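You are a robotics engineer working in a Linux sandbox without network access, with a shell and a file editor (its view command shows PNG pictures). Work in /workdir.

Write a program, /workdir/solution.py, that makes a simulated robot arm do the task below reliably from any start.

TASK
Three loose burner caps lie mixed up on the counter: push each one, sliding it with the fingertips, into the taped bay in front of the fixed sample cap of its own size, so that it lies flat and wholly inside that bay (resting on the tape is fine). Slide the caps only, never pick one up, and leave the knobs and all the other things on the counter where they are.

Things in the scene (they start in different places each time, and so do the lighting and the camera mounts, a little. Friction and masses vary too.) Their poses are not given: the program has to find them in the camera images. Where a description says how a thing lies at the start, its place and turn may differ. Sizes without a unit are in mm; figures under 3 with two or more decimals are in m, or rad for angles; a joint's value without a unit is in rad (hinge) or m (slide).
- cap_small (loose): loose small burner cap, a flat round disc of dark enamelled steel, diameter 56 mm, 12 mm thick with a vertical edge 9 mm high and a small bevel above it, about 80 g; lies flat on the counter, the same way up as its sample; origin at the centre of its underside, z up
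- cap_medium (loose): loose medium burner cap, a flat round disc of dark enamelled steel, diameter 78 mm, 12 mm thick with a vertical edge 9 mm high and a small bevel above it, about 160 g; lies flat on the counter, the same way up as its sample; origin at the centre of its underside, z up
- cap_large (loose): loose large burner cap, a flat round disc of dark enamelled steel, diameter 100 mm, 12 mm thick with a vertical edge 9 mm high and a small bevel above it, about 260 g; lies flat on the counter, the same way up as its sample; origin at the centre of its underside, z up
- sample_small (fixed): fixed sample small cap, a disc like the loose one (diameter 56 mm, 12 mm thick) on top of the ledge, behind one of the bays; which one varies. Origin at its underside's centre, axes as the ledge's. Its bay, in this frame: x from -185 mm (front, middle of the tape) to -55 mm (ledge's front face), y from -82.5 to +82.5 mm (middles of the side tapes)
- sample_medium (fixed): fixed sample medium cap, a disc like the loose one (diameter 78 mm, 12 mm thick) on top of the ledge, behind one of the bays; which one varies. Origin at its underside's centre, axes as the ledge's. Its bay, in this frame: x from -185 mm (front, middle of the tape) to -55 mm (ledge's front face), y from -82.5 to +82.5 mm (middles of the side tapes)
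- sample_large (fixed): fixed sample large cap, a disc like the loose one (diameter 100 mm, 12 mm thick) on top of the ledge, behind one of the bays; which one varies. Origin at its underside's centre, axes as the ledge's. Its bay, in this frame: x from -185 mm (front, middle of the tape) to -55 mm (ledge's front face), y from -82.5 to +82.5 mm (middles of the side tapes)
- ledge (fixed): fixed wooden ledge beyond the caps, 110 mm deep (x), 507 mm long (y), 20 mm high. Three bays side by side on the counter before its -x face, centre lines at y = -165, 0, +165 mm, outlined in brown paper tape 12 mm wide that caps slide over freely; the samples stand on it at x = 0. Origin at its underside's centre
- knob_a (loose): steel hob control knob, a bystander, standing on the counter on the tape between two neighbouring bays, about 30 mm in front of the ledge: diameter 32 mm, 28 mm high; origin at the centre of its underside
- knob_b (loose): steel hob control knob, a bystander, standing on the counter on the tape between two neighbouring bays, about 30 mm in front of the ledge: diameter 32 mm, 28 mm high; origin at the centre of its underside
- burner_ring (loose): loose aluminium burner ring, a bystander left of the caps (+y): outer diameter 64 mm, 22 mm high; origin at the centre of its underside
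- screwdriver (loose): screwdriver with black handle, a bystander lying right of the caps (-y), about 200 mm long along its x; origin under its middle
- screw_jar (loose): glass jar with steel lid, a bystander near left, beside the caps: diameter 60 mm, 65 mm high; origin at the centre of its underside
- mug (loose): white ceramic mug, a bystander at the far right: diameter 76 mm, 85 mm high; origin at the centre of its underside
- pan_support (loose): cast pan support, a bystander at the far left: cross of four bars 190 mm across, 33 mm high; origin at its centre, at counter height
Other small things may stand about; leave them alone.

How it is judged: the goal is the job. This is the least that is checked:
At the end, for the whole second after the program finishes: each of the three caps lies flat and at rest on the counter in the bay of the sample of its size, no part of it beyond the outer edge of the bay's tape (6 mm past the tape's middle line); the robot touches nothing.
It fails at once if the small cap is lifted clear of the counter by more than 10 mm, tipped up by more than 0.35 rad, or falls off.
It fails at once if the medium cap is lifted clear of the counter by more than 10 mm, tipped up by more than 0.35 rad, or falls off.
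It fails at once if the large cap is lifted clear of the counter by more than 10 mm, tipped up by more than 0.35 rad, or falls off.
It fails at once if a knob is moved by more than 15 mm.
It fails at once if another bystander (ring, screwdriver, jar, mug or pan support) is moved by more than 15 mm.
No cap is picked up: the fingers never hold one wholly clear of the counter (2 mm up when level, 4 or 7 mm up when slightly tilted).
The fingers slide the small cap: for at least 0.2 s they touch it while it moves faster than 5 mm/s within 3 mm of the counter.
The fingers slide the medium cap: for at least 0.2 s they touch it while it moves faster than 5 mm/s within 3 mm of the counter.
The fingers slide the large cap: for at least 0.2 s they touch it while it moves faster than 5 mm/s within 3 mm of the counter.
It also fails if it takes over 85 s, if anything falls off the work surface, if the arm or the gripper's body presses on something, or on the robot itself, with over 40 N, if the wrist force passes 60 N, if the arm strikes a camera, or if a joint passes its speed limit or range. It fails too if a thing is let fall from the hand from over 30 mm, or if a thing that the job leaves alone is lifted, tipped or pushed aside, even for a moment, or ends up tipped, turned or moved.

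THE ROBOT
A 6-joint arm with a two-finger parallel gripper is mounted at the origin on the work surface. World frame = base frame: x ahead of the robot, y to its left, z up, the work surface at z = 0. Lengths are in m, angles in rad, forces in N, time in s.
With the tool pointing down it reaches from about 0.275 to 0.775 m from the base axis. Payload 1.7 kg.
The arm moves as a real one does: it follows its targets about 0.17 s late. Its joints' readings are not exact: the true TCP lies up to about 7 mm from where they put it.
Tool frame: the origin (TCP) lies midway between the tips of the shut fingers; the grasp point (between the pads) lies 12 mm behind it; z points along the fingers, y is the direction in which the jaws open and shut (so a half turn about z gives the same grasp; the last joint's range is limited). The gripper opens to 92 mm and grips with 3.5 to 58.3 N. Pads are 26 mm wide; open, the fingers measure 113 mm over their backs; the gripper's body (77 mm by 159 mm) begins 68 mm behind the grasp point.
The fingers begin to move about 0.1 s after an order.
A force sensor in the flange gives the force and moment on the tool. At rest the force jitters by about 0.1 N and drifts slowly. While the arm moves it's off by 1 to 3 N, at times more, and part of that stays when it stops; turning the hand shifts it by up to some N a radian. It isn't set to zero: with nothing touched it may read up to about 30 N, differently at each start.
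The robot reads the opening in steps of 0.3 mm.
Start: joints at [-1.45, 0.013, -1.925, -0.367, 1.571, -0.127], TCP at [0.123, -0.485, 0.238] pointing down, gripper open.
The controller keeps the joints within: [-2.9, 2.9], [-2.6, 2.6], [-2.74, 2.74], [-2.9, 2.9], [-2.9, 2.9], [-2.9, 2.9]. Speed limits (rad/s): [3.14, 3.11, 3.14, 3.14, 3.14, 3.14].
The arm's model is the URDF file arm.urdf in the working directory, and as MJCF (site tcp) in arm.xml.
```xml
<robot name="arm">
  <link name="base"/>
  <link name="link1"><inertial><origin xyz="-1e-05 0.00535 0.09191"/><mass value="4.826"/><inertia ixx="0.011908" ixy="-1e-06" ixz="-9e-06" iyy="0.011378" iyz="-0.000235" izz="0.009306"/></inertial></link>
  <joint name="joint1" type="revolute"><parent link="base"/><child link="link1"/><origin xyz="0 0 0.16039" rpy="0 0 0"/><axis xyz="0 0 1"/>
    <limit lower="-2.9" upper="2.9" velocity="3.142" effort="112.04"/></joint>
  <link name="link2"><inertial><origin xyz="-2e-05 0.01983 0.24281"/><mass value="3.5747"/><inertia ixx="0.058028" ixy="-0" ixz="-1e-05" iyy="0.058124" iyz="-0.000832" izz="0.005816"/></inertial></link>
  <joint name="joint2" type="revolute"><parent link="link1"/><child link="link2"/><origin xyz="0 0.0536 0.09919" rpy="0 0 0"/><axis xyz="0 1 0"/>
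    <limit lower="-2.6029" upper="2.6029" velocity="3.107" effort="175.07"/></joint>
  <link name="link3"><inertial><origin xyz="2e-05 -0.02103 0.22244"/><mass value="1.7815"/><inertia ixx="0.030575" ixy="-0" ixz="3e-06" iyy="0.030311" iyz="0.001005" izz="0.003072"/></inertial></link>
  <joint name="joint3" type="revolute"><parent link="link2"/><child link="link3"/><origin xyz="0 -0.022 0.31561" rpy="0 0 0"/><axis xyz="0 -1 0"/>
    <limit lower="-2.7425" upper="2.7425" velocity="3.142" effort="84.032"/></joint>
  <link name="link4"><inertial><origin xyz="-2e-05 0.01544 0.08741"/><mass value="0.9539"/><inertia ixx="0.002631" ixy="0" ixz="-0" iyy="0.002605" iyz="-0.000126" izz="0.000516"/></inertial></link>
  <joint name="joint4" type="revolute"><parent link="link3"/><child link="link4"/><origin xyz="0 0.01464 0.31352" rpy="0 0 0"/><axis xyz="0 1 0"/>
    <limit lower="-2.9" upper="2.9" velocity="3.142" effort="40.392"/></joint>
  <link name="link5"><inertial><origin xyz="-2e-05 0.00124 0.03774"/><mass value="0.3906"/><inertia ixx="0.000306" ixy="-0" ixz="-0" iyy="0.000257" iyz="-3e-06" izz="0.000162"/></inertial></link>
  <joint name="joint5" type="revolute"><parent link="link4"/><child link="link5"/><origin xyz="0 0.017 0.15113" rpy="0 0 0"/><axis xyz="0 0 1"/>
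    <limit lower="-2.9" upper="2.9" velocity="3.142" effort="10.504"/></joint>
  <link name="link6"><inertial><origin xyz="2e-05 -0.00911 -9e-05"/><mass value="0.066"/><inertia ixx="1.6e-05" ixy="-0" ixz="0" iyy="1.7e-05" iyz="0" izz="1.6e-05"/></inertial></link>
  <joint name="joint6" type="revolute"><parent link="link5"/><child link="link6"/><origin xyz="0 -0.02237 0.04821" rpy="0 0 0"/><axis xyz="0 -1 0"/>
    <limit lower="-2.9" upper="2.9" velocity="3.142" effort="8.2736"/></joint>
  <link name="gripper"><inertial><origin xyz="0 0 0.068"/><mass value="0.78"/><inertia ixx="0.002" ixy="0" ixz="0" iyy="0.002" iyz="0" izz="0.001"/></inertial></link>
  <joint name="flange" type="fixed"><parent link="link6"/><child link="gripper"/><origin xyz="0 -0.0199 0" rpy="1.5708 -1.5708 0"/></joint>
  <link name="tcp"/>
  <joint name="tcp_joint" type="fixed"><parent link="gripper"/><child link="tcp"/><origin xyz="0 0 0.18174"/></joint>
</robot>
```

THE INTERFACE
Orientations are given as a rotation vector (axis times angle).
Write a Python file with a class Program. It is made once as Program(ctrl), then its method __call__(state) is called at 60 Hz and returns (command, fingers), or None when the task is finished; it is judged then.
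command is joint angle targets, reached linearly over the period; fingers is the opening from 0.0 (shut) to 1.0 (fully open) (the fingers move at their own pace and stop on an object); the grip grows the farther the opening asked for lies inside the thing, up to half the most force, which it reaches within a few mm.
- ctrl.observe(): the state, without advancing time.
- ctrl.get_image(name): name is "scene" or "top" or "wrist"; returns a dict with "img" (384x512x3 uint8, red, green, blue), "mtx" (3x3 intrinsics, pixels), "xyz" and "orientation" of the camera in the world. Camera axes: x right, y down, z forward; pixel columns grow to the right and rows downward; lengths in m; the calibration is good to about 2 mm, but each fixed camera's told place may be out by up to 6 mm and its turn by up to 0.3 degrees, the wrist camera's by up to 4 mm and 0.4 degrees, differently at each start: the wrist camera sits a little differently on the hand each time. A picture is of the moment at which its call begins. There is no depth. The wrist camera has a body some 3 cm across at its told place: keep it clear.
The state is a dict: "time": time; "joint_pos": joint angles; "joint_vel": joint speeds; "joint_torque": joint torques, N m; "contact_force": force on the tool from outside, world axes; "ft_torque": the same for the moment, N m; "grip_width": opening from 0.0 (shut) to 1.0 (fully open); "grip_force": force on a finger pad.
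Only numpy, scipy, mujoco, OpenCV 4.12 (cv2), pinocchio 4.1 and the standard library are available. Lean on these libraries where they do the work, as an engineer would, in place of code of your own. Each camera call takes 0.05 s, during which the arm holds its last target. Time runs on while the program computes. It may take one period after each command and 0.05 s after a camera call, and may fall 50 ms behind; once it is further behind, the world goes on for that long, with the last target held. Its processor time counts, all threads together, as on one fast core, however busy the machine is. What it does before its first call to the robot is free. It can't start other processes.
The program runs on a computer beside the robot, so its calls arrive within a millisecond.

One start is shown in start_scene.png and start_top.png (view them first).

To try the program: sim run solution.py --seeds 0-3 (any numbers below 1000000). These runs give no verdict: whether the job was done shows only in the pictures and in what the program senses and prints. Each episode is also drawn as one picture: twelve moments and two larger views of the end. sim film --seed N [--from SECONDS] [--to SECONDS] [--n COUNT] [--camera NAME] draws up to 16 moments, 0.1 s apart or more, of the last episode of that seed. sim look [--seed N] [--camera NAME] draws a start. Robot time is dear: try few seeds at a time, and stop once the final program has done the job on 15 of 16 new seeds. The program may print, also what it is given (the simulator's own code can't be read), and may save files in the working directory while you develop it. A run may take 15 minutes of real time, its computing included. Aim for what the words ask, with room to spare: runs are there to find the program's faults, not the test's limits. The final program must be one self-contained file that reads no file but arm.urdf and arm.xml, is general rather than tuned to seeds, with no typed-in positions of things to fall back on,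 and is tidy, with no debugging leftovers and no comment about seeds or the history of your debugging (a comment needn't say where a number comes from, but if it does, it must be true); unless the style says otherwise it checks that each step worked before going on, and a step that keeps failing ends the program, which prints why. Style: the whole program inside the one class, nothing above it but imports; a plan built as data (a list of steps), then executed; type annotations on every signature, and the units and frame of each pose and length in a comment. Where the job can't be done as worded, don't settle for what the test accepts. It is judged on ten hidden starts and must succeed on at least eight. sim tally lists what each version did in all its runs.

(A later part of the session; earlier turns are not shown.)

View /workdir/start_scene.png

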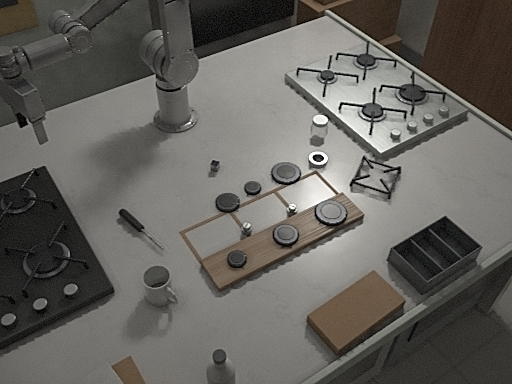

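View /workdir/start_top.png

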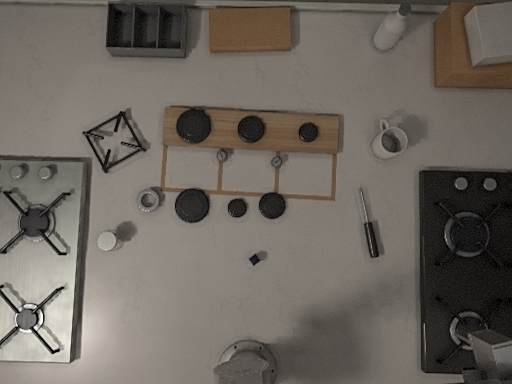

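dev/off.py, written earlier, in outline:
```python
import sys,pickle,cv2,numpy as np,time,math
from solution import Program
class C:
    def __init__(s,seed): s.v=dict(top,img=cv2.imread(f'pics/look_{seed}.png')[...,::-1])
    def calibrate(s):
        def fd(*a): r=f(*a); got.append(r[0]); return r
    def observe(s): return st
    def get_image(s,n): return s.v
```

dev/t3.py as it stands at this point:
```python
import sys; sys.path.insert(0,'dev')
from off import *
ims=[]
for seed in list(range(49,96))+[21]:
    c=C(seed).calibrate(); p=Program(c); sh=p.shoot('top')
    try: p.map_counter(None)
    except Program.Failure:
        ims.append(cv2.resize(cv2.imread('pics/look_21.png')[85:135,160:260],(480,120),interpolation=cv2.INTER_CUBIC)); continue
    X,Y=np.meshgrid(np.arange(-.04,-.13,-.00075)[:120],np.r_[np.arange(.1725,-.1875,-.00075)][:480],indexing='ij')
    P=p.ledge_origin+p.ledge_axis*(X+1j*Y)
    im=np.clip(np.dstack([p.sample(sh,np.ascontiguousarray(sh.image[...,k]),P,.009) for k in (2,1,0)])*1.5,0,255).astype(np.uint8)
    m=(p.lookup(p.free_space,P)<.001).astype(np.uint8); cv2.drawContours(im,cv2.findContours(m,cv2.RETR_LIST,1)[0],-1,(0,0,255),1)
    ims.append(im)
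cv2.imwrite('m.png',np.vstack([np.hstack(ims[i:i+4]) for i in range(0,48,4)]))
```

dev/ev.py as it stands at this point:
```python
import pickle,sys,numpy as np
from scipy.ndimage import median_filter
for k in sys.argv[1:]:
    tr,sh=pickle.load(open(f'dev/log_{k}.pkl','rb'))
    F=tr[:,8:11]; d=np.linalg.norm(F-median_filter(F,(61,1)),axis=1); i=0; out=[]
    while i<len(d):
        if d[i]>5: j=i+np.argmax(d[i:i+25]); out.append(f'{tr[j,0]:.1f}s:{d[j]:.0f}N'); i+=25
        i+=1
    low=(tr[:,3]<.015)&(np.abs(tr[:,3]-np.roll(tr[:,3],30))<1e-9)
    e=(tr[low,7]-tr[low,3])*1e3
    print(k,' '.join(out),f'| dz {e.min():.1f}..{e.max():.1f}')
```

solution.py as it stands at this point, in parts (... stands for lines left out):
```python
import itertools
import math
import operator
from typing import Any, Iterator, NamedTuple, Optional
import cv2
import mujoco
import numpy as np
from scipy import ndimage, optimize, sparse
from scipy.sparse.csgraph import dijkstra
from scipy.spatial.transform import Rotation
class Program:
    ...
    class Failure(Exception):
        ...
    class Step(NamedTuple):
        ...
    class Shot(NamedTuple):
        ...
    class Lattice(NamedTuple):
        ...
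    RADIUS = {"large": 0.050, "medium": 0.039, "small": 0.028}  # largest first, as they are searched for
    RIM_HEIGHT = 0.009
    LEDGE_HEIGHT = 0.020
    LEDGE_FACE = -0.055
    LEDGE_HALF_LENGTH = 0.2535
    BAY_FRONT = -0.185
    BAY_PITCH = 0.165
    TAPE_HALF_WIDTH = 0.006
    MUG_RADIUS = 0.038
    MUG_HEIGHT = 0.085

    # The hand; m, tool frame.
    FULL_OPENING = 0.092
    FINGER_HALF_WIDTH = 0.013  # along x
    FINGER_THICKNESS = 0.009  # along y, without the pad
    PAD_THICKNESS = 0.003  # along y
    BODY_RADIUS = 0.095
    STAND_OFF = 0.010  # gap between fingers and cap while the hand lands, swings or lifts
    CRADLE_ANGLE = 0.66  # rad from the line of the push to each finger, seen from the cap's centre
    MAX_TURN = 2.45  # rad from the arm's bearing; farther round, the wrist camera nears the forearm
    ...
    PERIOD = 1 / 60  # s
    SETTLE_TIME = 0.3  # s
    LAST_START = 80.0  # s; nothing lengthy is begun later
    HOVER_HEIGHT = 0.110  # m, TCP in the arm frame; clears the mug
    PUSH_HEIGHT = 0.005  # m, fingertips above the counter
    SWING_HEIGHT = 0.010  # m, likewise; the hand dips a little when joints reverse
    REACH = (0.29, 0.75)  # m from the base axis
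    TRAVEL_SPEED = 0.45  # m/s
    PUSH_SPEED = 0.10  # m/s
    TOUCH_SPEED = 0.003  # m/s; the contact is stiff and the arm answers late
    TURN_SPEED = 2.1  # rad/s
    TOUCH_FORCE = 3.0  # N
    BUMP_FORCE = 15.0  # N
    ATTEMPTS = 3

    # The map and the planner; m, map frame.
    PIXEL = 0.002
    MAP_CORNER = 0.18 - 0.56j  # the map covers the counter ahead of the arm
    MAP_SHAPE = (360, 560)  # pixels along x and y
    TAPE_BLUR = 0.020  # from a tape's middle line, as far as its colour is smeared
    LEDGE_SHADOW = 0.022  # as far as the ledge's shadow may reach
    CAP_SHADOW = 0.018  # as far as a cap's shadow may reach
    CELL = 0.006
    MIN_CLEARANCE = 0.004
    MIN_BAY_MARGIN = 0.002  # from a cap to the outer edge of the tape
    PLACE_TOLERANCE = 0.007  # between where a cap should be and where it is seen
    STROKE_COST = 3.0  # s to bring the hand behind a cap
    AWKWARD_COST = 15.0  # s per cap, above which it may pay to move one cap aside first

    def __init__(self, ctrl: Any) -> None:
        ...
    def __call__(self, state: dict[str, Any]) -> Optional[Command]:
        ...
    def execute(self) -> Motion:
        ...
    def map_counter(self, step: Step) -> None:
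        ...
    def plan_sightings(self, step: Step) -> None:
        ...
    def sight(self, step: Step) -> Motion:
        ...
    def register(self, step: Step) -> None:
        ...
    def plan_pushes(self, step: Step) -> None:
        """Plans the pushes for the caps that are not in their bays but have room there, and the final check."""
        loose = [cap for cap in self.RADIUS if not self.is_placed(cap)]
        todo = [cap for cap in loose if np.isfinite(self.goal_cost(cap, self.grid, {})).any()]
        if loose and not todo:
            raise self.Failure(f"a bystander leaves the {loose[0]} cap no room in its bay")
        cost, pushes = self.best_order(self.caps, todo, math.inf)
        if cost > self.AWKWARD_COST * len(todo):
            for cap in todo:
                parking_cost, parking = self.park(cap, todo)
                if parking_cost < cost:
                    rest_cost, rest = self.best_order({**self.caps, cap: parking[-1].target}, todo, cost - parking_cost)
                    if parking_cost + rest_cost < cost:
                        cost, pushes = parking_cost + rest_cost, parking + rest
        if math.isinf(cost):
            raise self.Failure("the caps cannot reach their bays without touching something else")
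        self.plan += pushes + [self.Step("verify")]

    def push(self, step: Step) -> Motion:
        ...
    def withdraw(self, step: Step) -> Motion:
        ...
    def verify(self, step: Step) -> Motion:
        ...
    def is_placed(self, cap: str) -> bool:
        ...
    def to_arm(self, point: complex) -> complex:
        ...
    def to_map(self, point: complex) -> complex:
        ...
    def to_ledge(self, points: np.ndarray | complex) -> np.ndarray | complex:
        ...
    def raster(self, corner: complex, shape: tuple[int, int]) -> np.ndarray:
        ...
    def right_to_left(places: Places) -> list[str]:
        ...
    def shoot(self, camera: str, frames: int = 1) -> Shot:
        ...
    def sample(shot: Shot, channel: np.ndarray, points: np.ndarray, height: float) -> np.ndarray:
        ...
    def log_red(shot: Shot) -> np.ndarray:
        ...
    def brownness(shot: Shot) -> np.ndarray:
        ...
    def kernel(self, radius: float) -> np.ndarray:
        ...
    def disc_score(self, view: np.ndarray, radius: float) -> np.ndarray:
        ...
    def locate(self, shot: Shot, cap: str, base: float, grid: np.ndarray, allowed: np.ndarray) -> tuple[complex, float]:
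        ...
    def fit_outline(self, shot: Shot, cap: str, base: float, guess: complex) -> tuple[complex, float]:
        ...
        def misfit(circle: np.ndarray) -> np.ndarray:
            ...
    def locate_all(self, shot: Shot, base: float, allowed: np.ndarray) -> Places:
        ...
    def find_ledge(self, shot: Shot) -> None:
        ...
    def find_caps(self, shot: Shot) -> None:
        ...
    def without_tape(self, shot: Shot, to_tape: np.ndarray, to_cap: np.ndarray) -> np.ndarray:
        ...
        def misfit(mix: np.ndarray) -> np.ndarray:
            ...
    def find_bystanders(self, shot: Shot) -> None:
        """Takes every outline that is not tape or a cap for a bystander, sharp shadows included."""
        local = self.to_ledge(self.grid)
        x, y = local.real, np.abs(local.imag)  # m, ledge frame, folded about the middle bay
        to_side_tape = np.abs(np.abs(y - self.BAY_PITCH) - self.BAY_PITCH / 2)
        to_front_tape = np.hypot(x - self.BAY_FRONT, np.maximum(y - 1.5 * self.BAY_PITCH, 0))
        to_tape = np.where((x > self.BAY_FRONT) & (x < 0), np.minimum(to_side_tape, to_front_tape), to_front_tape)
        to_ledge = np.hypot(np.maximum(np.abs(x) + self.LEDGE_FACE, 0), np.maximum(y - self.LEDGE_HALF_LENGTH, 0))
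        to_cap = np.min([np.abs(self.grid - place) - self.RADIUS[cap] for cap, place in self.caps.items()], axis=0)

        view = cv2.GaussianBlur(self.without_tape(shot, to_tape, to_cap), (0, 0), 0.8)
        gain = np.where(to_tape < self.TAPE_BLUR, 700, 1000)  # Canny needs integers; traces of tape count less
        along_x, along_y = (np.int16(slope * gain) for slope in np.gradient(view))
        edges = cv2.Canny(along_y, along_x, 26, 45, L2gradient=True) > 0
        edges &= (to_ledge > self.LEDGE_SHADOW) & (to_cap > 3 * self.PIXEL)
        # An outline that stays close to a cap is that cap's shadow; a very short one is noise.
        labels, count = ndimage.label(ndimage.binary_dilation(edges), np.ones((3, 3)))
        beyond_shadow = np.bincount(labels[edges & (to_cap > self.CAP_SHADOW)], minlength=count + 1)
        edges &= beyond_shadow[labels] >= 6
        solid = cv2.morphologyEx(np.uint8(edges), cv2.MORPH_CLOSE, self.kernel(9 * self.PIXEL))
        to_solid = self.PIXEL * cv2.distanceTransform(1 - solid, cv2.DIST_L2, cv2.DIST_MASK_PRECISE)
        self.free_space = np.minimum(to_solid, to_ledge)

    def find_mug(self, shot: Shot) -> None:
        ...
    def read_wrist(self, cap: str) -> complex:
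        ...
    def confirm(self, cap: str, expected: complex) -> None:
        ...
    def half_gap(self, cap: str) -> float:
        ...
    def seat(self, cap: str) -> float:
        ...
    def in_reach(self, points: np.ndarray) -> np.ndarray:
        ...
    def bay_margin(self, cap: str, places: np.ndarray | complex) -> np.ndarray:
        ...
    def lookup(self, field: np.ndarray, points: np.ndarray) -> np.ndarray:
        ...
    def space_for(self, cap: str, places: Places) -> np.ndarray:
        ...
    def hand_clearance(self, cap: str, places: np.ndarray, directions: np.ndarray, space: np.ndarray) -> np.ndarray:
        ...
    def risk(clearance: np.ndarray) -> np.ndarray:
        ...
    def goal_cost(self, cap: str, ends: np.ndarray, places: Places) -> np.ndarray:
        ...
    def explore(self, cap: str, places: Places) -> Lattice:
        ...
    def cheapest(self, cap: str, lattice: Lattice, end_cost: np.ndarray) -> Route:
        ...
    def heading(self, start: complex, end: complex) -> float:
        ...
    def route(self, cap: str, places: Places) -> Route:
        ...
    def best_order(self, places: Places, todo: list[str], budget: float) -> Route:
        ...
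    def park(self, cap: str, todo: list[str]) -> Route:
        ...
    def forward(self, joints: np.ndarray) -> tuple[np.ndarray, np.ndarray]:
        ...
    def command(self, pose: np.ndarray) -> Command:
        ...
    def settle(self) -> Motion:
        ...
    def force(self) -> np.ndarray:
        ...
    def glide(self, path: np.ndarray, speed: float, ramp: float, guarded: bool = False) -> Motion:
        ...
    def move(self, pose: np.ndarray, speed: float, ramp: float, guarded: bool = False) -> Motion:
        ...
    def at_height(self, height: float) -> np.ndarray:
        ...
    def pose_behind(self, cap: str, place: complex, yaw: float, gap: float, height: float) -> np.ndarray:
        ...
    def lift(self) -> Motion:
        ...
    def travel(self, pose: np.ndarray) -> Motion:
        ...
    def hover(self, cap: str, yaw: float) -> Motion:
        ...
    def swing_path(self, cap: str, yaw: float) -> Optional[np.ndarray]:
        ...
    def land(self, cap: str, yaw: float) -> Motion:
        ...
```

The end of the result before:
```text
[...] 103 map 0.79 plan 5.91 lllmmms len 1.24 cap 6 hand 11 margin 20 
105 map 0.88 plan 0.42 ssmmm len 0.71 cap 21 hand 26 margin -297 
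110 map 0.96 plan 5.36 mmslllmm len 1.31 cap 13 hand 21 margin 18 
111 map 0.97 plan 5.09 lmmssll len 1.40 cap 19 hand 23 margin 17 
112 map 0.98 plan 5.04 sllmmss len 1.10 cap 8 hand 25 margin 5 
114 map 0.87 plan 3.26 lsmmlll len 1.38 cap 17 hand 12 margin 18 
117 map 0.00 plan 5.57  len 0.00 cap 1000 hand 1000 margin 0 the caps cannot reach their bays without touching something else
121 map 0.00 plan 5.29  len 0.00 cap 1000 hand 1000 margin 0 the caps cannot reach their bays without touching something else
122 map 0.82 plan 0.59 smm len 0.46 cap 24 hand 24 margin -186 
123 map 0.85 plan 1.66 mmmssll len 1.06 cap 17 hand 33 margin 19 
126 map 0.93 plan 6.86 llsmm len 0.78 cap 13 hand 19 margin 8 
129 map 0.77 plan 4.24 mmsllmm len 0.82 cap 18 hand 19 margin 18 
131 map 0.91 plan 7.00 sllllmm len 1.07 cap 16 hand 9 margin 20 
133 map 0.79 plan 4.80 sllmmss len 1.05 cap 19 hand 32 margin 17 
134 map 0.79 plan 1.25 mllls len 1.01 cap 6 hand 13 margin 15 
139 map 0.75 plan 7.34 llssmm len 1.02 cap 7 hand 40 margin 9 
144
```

```bash
cd /workdir; python3 dev/off.py '[105,117,121,122,112,126,139,103,2,86,110,134]' >/dev/null; python3 -c "
import cv2,numpy as np
a=cv2.imread('dev/o105.png'); t=[a[i*280:i*280+280,j*500:j*500+500] for i in range(3) for j in range(4)]
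cv2.imwrite('m.png',cv2.resize(np.vstack([np.hstack(t[i:i+3]) for i in (0,3,6,9)]),None,fx=1.35,fy=1.35))"
```

View /workdir/m.png

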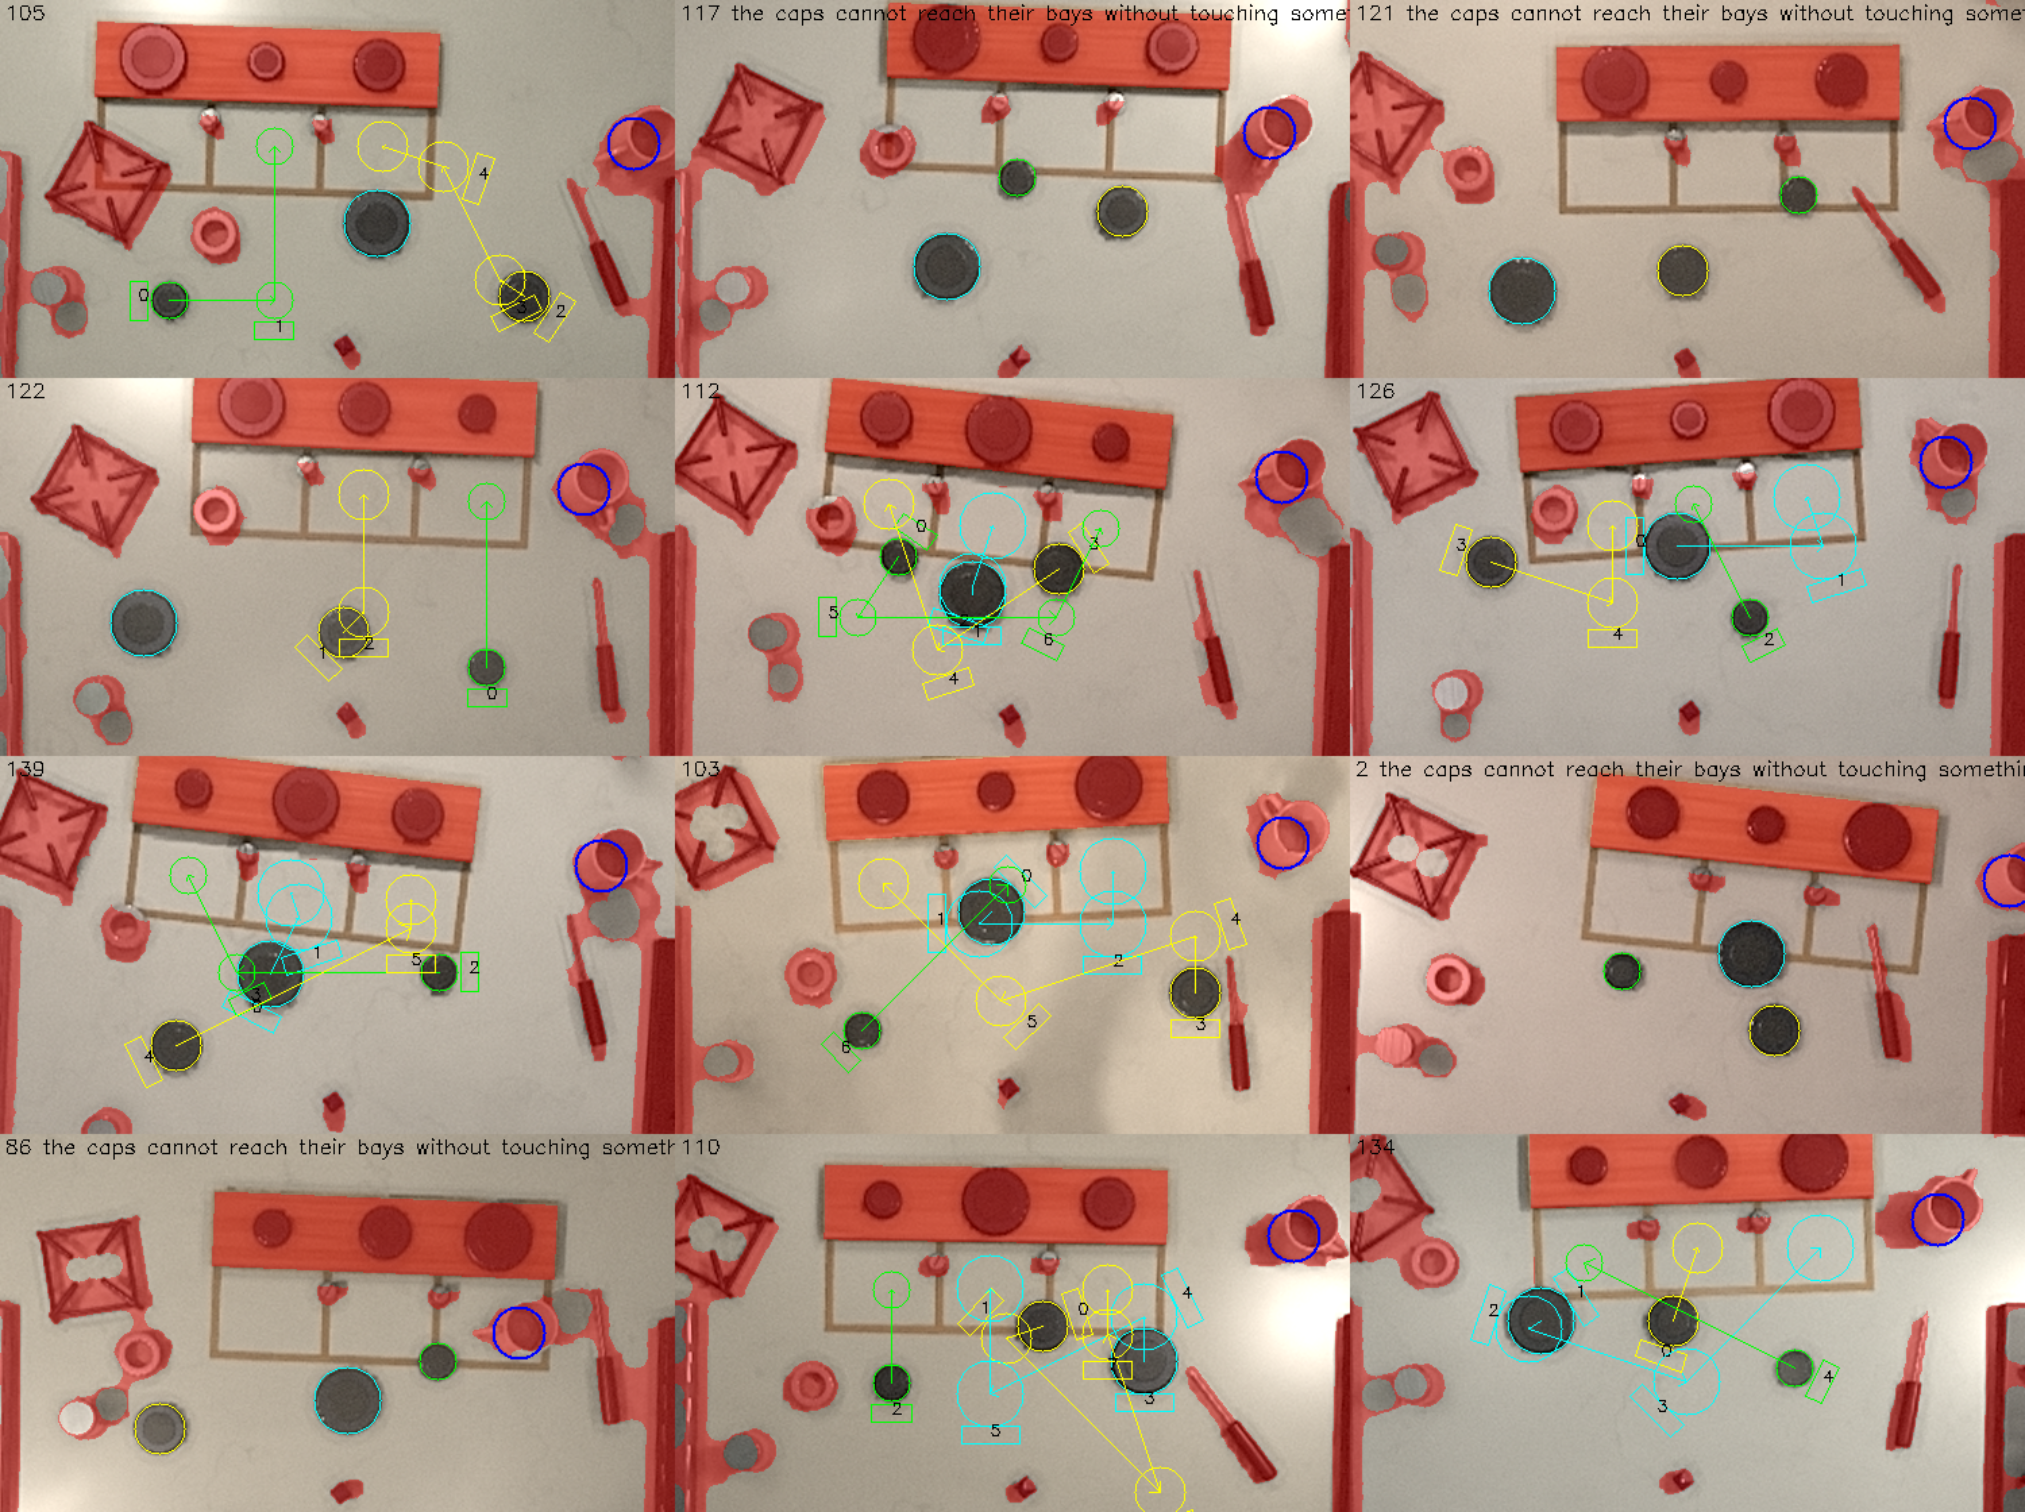

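```bash
cd /workdir; python3 - <<'E'
s=open('solution.py').read()
def rep(a,b):
    global s
    assert s.count(a)==1,a
    s=s.replace(a,b)
rep('''    MUG_RADIUS = 0.038
''','''    KNOB_LINE = -0.085  # x about which the knobs stand on the dividing tapes
    MUG_RADIUS = 0.038
''')
rep('''    CELL = 0.006
''','''    KNOB_EXTENT = 0.024  # as far as a knob may reach from where its line crosses the tape
    KNOB_SHADOW = 0.060  # as far as its shadow may reach from there
    CELL = 0.006
''')
rep('''        to_solid = self.PIXEL * cv2.distanceTransform(1 - solid, cv2.DIST_L2, cv2.DIST_MASK_PRECISE)
''','''        # A patch that stays close to a knob's place is that knob and its shadow; the shadow is cut off.
        to_knob = np.hypot(x - self.KNOB_LINE, y - self.BAY_PITCH / 2)
        labels, _ = ndimage.label(solid, np.ones((3, 3)))
        solid &= (to_knob < self.KNOB_EXTENT) | np.isin(labels, labels[to_knob > self.KNOB_SHADOW])
        to_solid = self.PIXEL * cv2.distanceTransform(1 - solid, cv2.DIST_L2, cv2.DIST_MASK_PRECISE)
''')
rep('''        todo = [cap for cap in loose if np.isfinite(self.goal_cost(cap, self.grid, {})).any()]
        if loose and not todo:
            raise self.Failure(f"a bystander leaves the {loose[0]} cap no room in its bay")
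''','''        blocked = [cap for cap in loose if np.isinf(self.goal_cost(cap, self.grid, {})).all()]
        todo = [cap for cap in loose if cap not in blocked]
''')
rep('''        if math.isinf(cost):
            raise''','''        if blocked and not pushes:
            raise self.Failure(f"a bystander leaves the {blocked[0]} cap no room in its bay")
        if math.isinf(cost):
            raise''')
open('solution.py','w').write(s)
E
cat > dev/t5.py <<'E'
import sys; sys.path.insert(0,'dev')
from off import *
for seed in (121,117,122,2):
    p=Program(C(seed).calibrate()); p.map_counter(None)
    for cap in p.RADIUS:
        cl=p.free_space-p.RADIUS[cap]; m=p.bay_margin(cap,p.grid)
        print(seed,cap,'best min(clear,margin)',np.minimum(cl,m).max().round(4),'alone',round(p.route(cap,{cap:p.caps[cap]})[0],1),'all',round(p.route(cap,p.caps)[0],1),'park',round(p.park(cap,list(p.RADIUS))[0],1))
E
python3 dev/t5.py; python3 dev/off.py '[117,121,27,139]'
```

```text
121 large best min(clear,margin) 0.0177 alone 10.9 all 10.9 park 4.0
121 medium best min(clear,margin) 0.0143 alone 19.4 all inf park 4.4
121 small best min(clear,margin) 0.0396 alone 8.5 all 8.5 park 6.1
117 large best min(clear,margin) 0.0083 alone 27.9 all 36.8 park 4.0
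117 medium best min(clear,margin) 0.0287 alone 5.2 all 5.2 park 3.5
117 small best min(clear,margin) 0.0396 alone 4.4 all 4.4 park 4.3
122 large best min(clear,margin) 0.0025 alone inf all inf park 4.5
122 medium best min(clear,margin) 0.0283 alone 8.8 all 8.8 park 3.9
122 small best min(clear,margin) 0.0397 alone 7.8 all 7.8 park 4.0
2 large best min(clear,margin) -0.005 alone inf all inf park 9.8
2 medium best min(clear,margin) 0.029 alone 7.0 all 19.7 park 5.5
2 small best min(clear,margin) 0.0392 alone 7.3 all inf park 4.6
117 map 1.21 plan 1.06 smlll len 0.45 cap 7 hand 39 margin 19 
121 map 1.14 plan 0.99 ssmml len 0.67 cap 10 hand 23 margin 14 
27 map 1.09 plan 4.59 smml len 0.76 cap 11 hand 21 margin 6 
139 map 1.25 plan 1.85 llssmm len 1.00 cap 11 hand 40 margin 8
```

```bash
cd /workdir; python3 - <<'E'
s=open('solution.py').read()
def rep(a,b):
    global s
    assert s.count(a)==1,a
    s=s.replace(a,b)
rep("LEDGE_SHADOW = 0.022","LEDGE_SHADOW = 0.030")
rep("        to_knob = np.hypot(x - self.KNOB_LINE, y - self.BAY_PITCH / 2)\n","")
rep("        to_cap = np.min([","        to_knob = np.hypot(x - self.KNOB_LINE, y - self.BAY_PITCH / 2)\n        to_cap = np.min([")
rep("edges &= (to_ledge > self.LEDGE_SHADOW) & (to_cap > 3 * self.PIXEL)","""in_ledge_shadow = (to_ledge < self.LEDGE_SHADOW) & (y < self.LEDGE_HALF_LENGTH) & (to_knob > self.KNOB_EXTENT)
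        edges &= ~in_ledge_shadow & (to_cap > 3 * self.PIXEL)""")
open('solution.py','w').write(s)
E
export OMP_NUM_THREADS=1
for a in 1 37 73 109; do python3 dev/off.py "range($a,$a+36)" > dev/o$a.txt 2>&1 & done; wait; cat dev/o{1,37,73,109}.txt | awk '{ if (length($6)>7 || $10<9 || $12<9 || NF>14 || $14<11) print }'; python3 dev/t3.py
```

View /workdir/m.png

```text
2 map 0.00 plan 4.52  len 0.00 cap 1000 hand 1000 margin 0 a bystander leaves the large cap no room in its bay
4 map 1.69 plan 1.77 ssmll len 0.72 cap 8 hand 11 margin 18 
5 map 0.85 plan 1.33 llsmmm len 0.98 cap 8 hand 14 margin 18 
11 map 1.82 plan 7.19 smmmll len 1.16 cap 6 hand 6 margin 17 
13 map 1.77 plan 5.35 smmsll len 0.92 cap 18 hand 6 margin 17 
16 map 0.85 plan 5.67 smmll len 0.75 cap 5 hand 30 margin 23 
51 map 0.79 plan 6.77 sllmmm len 1.27 cap 6 hand 12 margin 20 
62 map 1.07 plan 5.11 slllmm len 0.75 cap 7 hand 19 margin 17 
86 map 0.00 plan 2.09  len 0.00 cap 1000 hand 1000 margin 0 a bystander leaves the large cap no room in its bay
103 map 1.33 plan 5.91 llmmms len 1.18 cap 6 hand 11 margin 20 
105 map 1.43 plan 0.37 ssmmm len 0.71 cap 21 hand 26 margin -297 
110 map 2.80 plan 5.32 mmslllmm len 1.21 cap 13 hand 21 margin 18 
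114 map 2.34 plan 4.52 lsmmmlll len 1.32 cap 17 hand 17 margin 18 
117 map 0.90 plan 1.09 smlll len 0.45 cap 7 hand 39 margin 19 
122 map 1.14 plan 0.52 smm len 0.46 cap 27 hand 24 margin -186 
126 map 2.12 plan 7.12 llsmm len 0.78 cap 13 hand 19 margin 8 
134 map 1.55 plan 1.33 mllls len 1.02 cap 6 hand 13 margin 15
```

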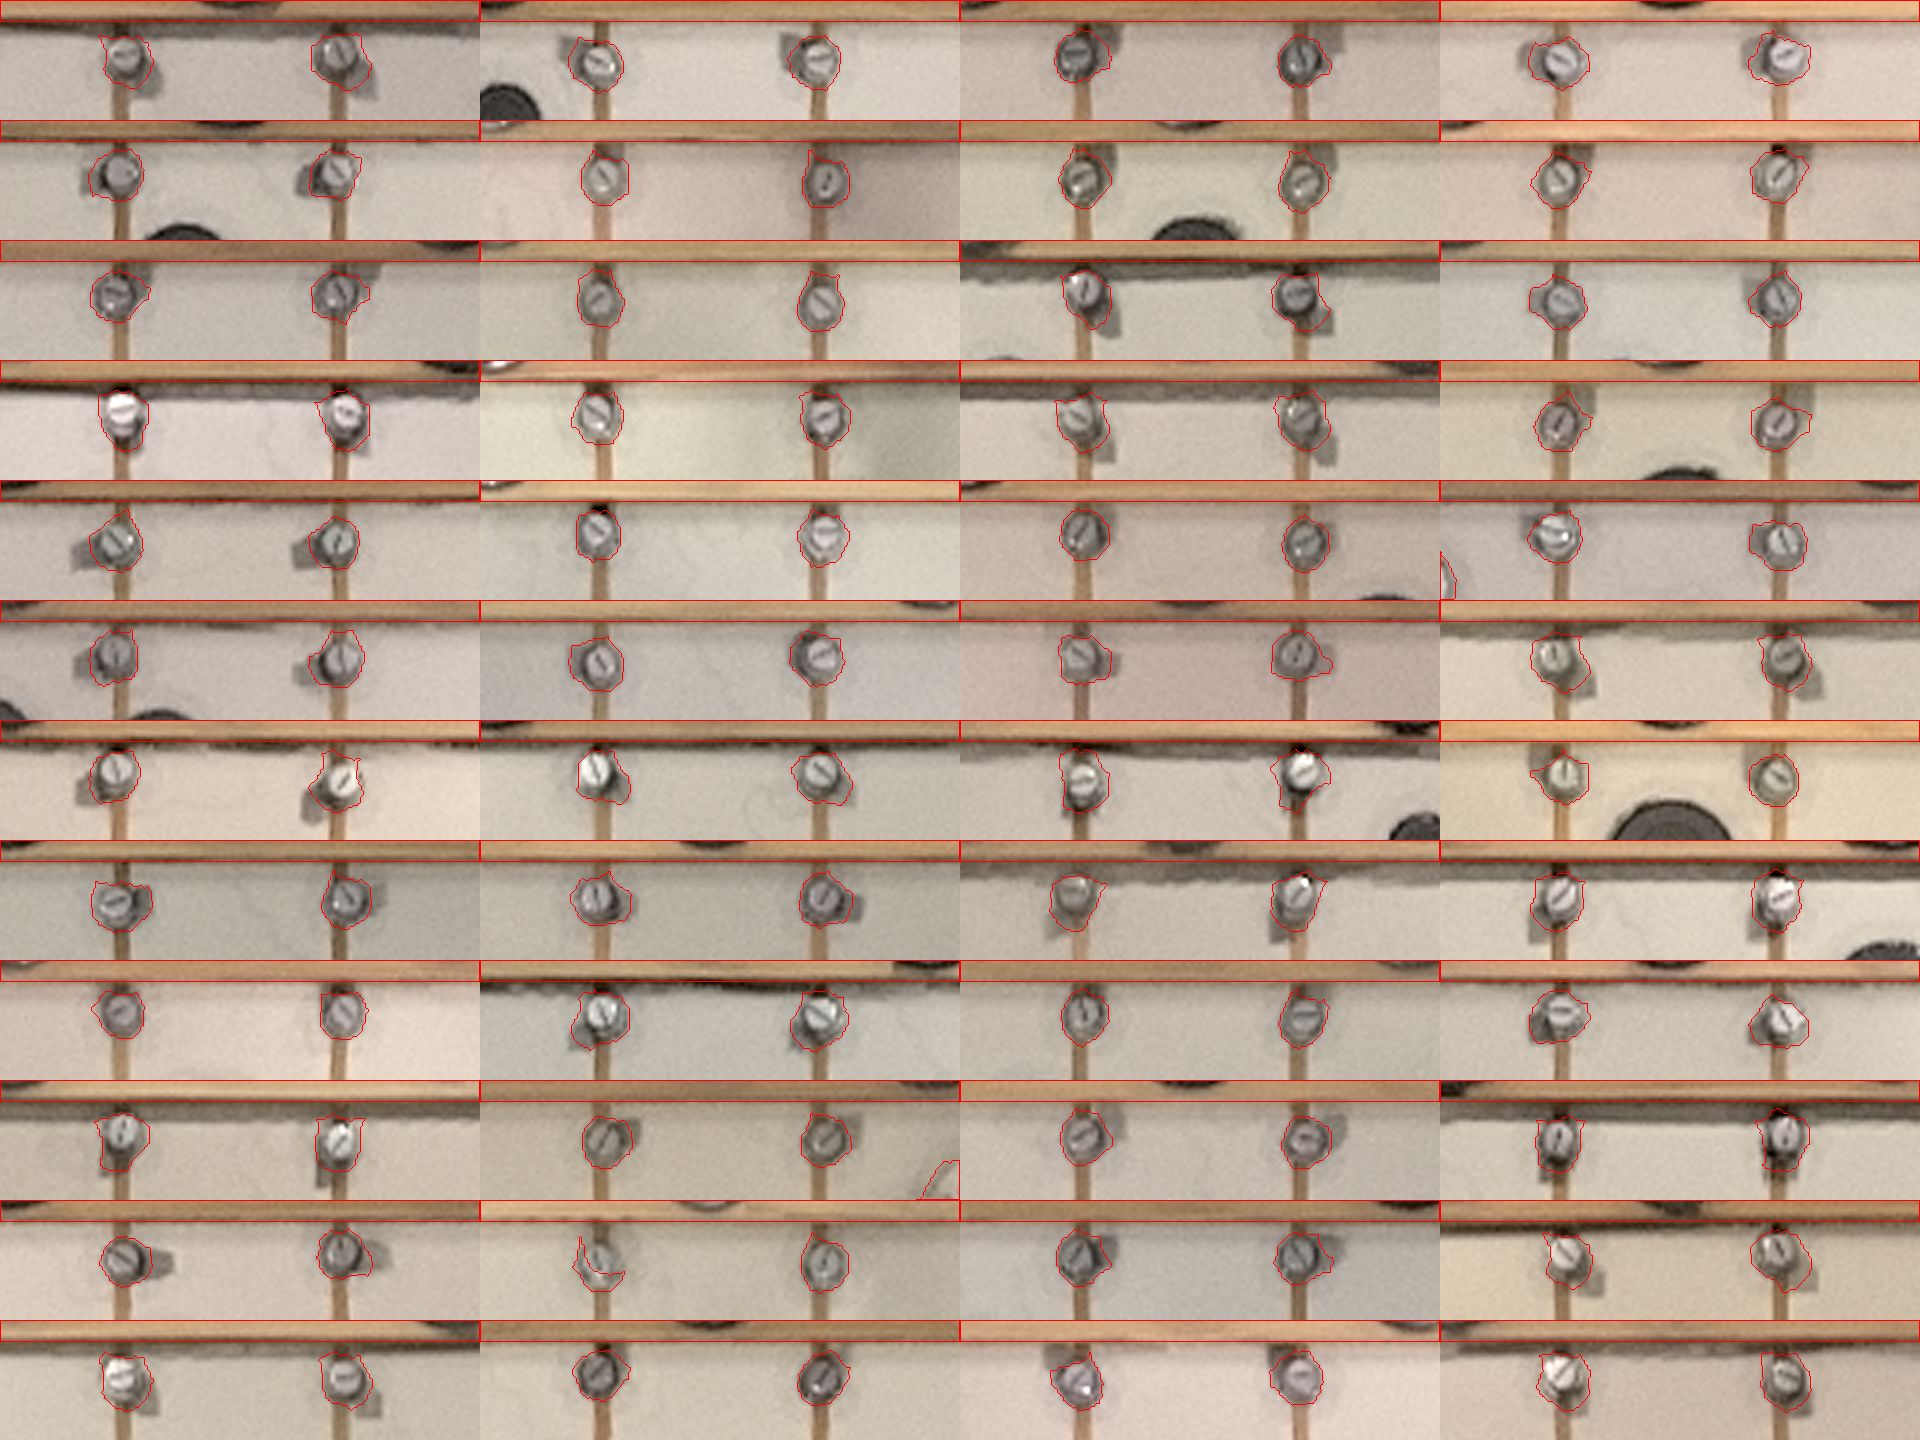

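```bash
cd /workdir; cat solution.py dev/tail.py > dev/dbg.py; sim run dev/dbg.py --seeds 110,117,103,2 | tee dev/r.txt; sim tally; python3 dev/ev.py $(awk '/ log /{print $2}' dev/r.txt | tail -3) ; python3 -c "
import cv2,numpy as np,re
f=re.findall(r'picture: (\S+)',open('dev/r.txt').read()); t=[cv2.imread(x)[675:,600:] for x in f]
cv2.imwrite('m.png',np.vstack([np.hstack(t[:2]),np.hstack(t[2:])]))"
```

View /workdir/m.png

```text
seed 110: ran (48.56 s, 2.88 s of it while the program computed)
  peaks (forces smoothed over 0.04 s; joint_speed as a share of its limit): {'wrist_N': 11.17, 'joint_speed': 0.66}
  printed:
    t=7.3 gain 0.9906+0.0040j shift@.5 5.2+3.2j bias -0.8+1.0j res [0.1 0.2 0.1 0.3]
    plan smlll 1.3s
      t=9.1 small z=110 yaw 0.00 err(tool) -0.2-0.3j
      floor -2.7 r=0.45
      t=17.9 small z=7 yaw 0.00 err(tool) -0.9+0.2j
      t=19.5 medium z=110 yaw -0.98 err(tool) 0.4+0.4j
      floor -2.9 r=0.51
      t=25.1 medium z=7 yaw -0.98 err(tool) -1.0-0.1j
      t=26.8 large z=110 yaw 0.00 err(tool) -0.3+0.3j
      floor -2.7 r=0.46
      t=31.4 large z=7 yaw 0.00 err(tool) -0.4+0.3j
      t=33.5 large z=110 yaw 1.90 err(tool) -0.9-0.3j
      floor -3.3 r=0.59
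      t=39.8 large z=7 yaw 1.90 err(tool) -0.9+0.2j
      t=44.5 large z=7 yaw 0.47 err(tool) -0.2+0.3j
    margins {'large': (14.8, (-126+4j)), 'medium': (31.9, (-120+4j)), 'small': (38.3, (-125-15j))}
    Done: each cap lies in the bay of its sample.
    log e83e3c
seed 117: ran (41.03 s, 3.03 s of it while the program computed)
  peaks (forces smoothed over 0.04 s; joint_speed as a share of its limit): {'wrist_N': 13.48, 'joint_speed': 0.65}
  printed:
    t=7.4 gain 0.9911+0.0100j shift@.5 -3.5-2.8j bias 2.3+0.6j res [0.2 0.4 0.2 0.4]
    plan smll 1.6s
      t=9.7 small z=110 yaw -0.58 err(tool) 0.2+0.2j
      floor -3.1 r=0.53
      t=18.1 small z=7 yaw -0.58 err(tool) -0.9+0.2j
      t=19.6 medium z=110 yaw -0.45 err(tool) -0.2+0.3j
      floor -3.0 r=0.49
      t=25.4 medium z=7 yaw -0.45 err(tool) -0.8+0.5j
      t=27.4 large z=110 yaw -0.45 err(tool) 0.1-0.4j
      floor -2.3 r=0.40
      t=32.8 large z=8 yaw -0.45 err(tool) -3.9+0.5j
      t=36.6 large z=8 yaw 0.47 err(tool) -0.5+0.3j
    margins {'large': (10.1, (-131-11j)), 'medium': (29.7, (-122+5j)), 'small': (37.1, (-126+8j))}
    Done: each cap lies in the bay of its sample.
    log 16d68b
seed 103: ran (63.01 s, 6.62 s of it while the program computed)
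  peaks (forces smoothed over 0.04 s; joint_speed as a share of its limit): {'wrist_N': 13.21, 'joint_speed': 0.66}
  printed:
    t=7.3 gain 0.9925+0.0059j shift@.5 -6.4-8.2j bias -1.2-1.1j res [0.1 0.4 0.6 0.6]
    plan llsmmm 7.6s
      t=13.5 large z=110 yaw -1.56 err(tool) 0.5+1.5j
      floor -3.1 r=0.57
      t=22.9 large z=7 yaw -1.56 err(tool) 1.1+1.2j
      t=26.7 large z=7 yaw 0.01 err(tool) -0.2+0.0j
      t=28.9 small z=110 yaw -0.78 err(tool) 0.2+0.5j
      floor -2.5 r=0.42
      t=36.1 small z=8 yaw -0.78 err(tool) -0.6+0.3j
      t=38.0 medium z=110 yaw 0.01 err(tool) -0.3+0.6j
      floor -2.8 r=0.48
      t=43.4 medium z=7 yaw 0.01 err(tool) -0.3+0.6j
      t=45.5 medium z=110 yaw 1.90 err(tool) -0.9+0.4j
      floor -3.6 r=0.64
      t=53.2 medium z=6 yaw 1.90 err(tool) 0.6+0.2j
      t=58.4 medium z=6 yaw 0.79 err(tool) 0.3+0.8j
    margins {'large': (17.3, (-124-1j)), 'medium': (23.6, (-128-0j)), 'small': (24.5, (-138-10j))}
    Done: each cap lies in the bay of its sample.
    log 48cab2
seed 2: ran (18.74 s, 9.01 s of it while the program computed)
  peaks (forces smoothed over 0.04 s; joint_speed as a share of its limit): {'wrist_N': 1.24, 'joint_speed': 0.65}
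  printed:
    t=7.0 gain 0.9884+0.0047j shift@.5 -12.8+2.2j bias -2.0-0.3j res [0.3 0.3 0.4 0.7]
    Trying again after plan_pushes: a bystander leaves the large cap no room in its bay
    Trying again after plan_pushes: a bystander leaves the large cap no room in its bay
    Stopped at plan_pushes: a bystander leaves the large cap no room in its bay
    log 7c30a2
seed 2 drawn, picture: /workdir/pics/film_9_2.png
seed 103 drawn, picture: /workdir/pics/film_9_103.png
seed 110 drawn, picture: /workdir/pics/film_9_110.png
seed 117 drawn, picture: /workdir/pics/film_9_117.png
4 run
version 1, dev/probe.py: 1 runs, on seeds 1; peak wrist force 1 N, highest fall 0 mm, largest shift of a thing to be left alone 0 mm
version 2, dev/dbg.py: 1 runs, on seeds 3; peak wrist force 37 N, highest fall 0 mm, largest shift of a thing to be left alone 0 mm
version 3, dev/dbg.py: 3 runs, on seeds 11,16,88; peak wrist force 15 N, highest fall 0 mm, largest shift of a thing to be left alone 0 mm
version 4, dev/dbg.py: 4 runs, on seeds 2,103,110,117; peak wrist force 14 N, highest fall 0 mm, largest shift of a thing to be left alone 0 mm
The program as it stands hasn't run.
16d68b 15.5s:10N 22.3s:12N 29.9s:15N | dz -0.8..2.3
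48cab2 19.4s:10N 31.4s:15N 40.9s:11N 48.5s:7N | dz -1.1..2.4
Traceback (most recent call last):
  File "/workdir/dev/ev.py", line 11, in <module>
    print(k,' '.join(out),f'| dz {e.min():.1f}..{e.max():.1f}')
                                  ~~~~~^^
ValueError: zero-size array to reduction operation minimum which has no identity
```

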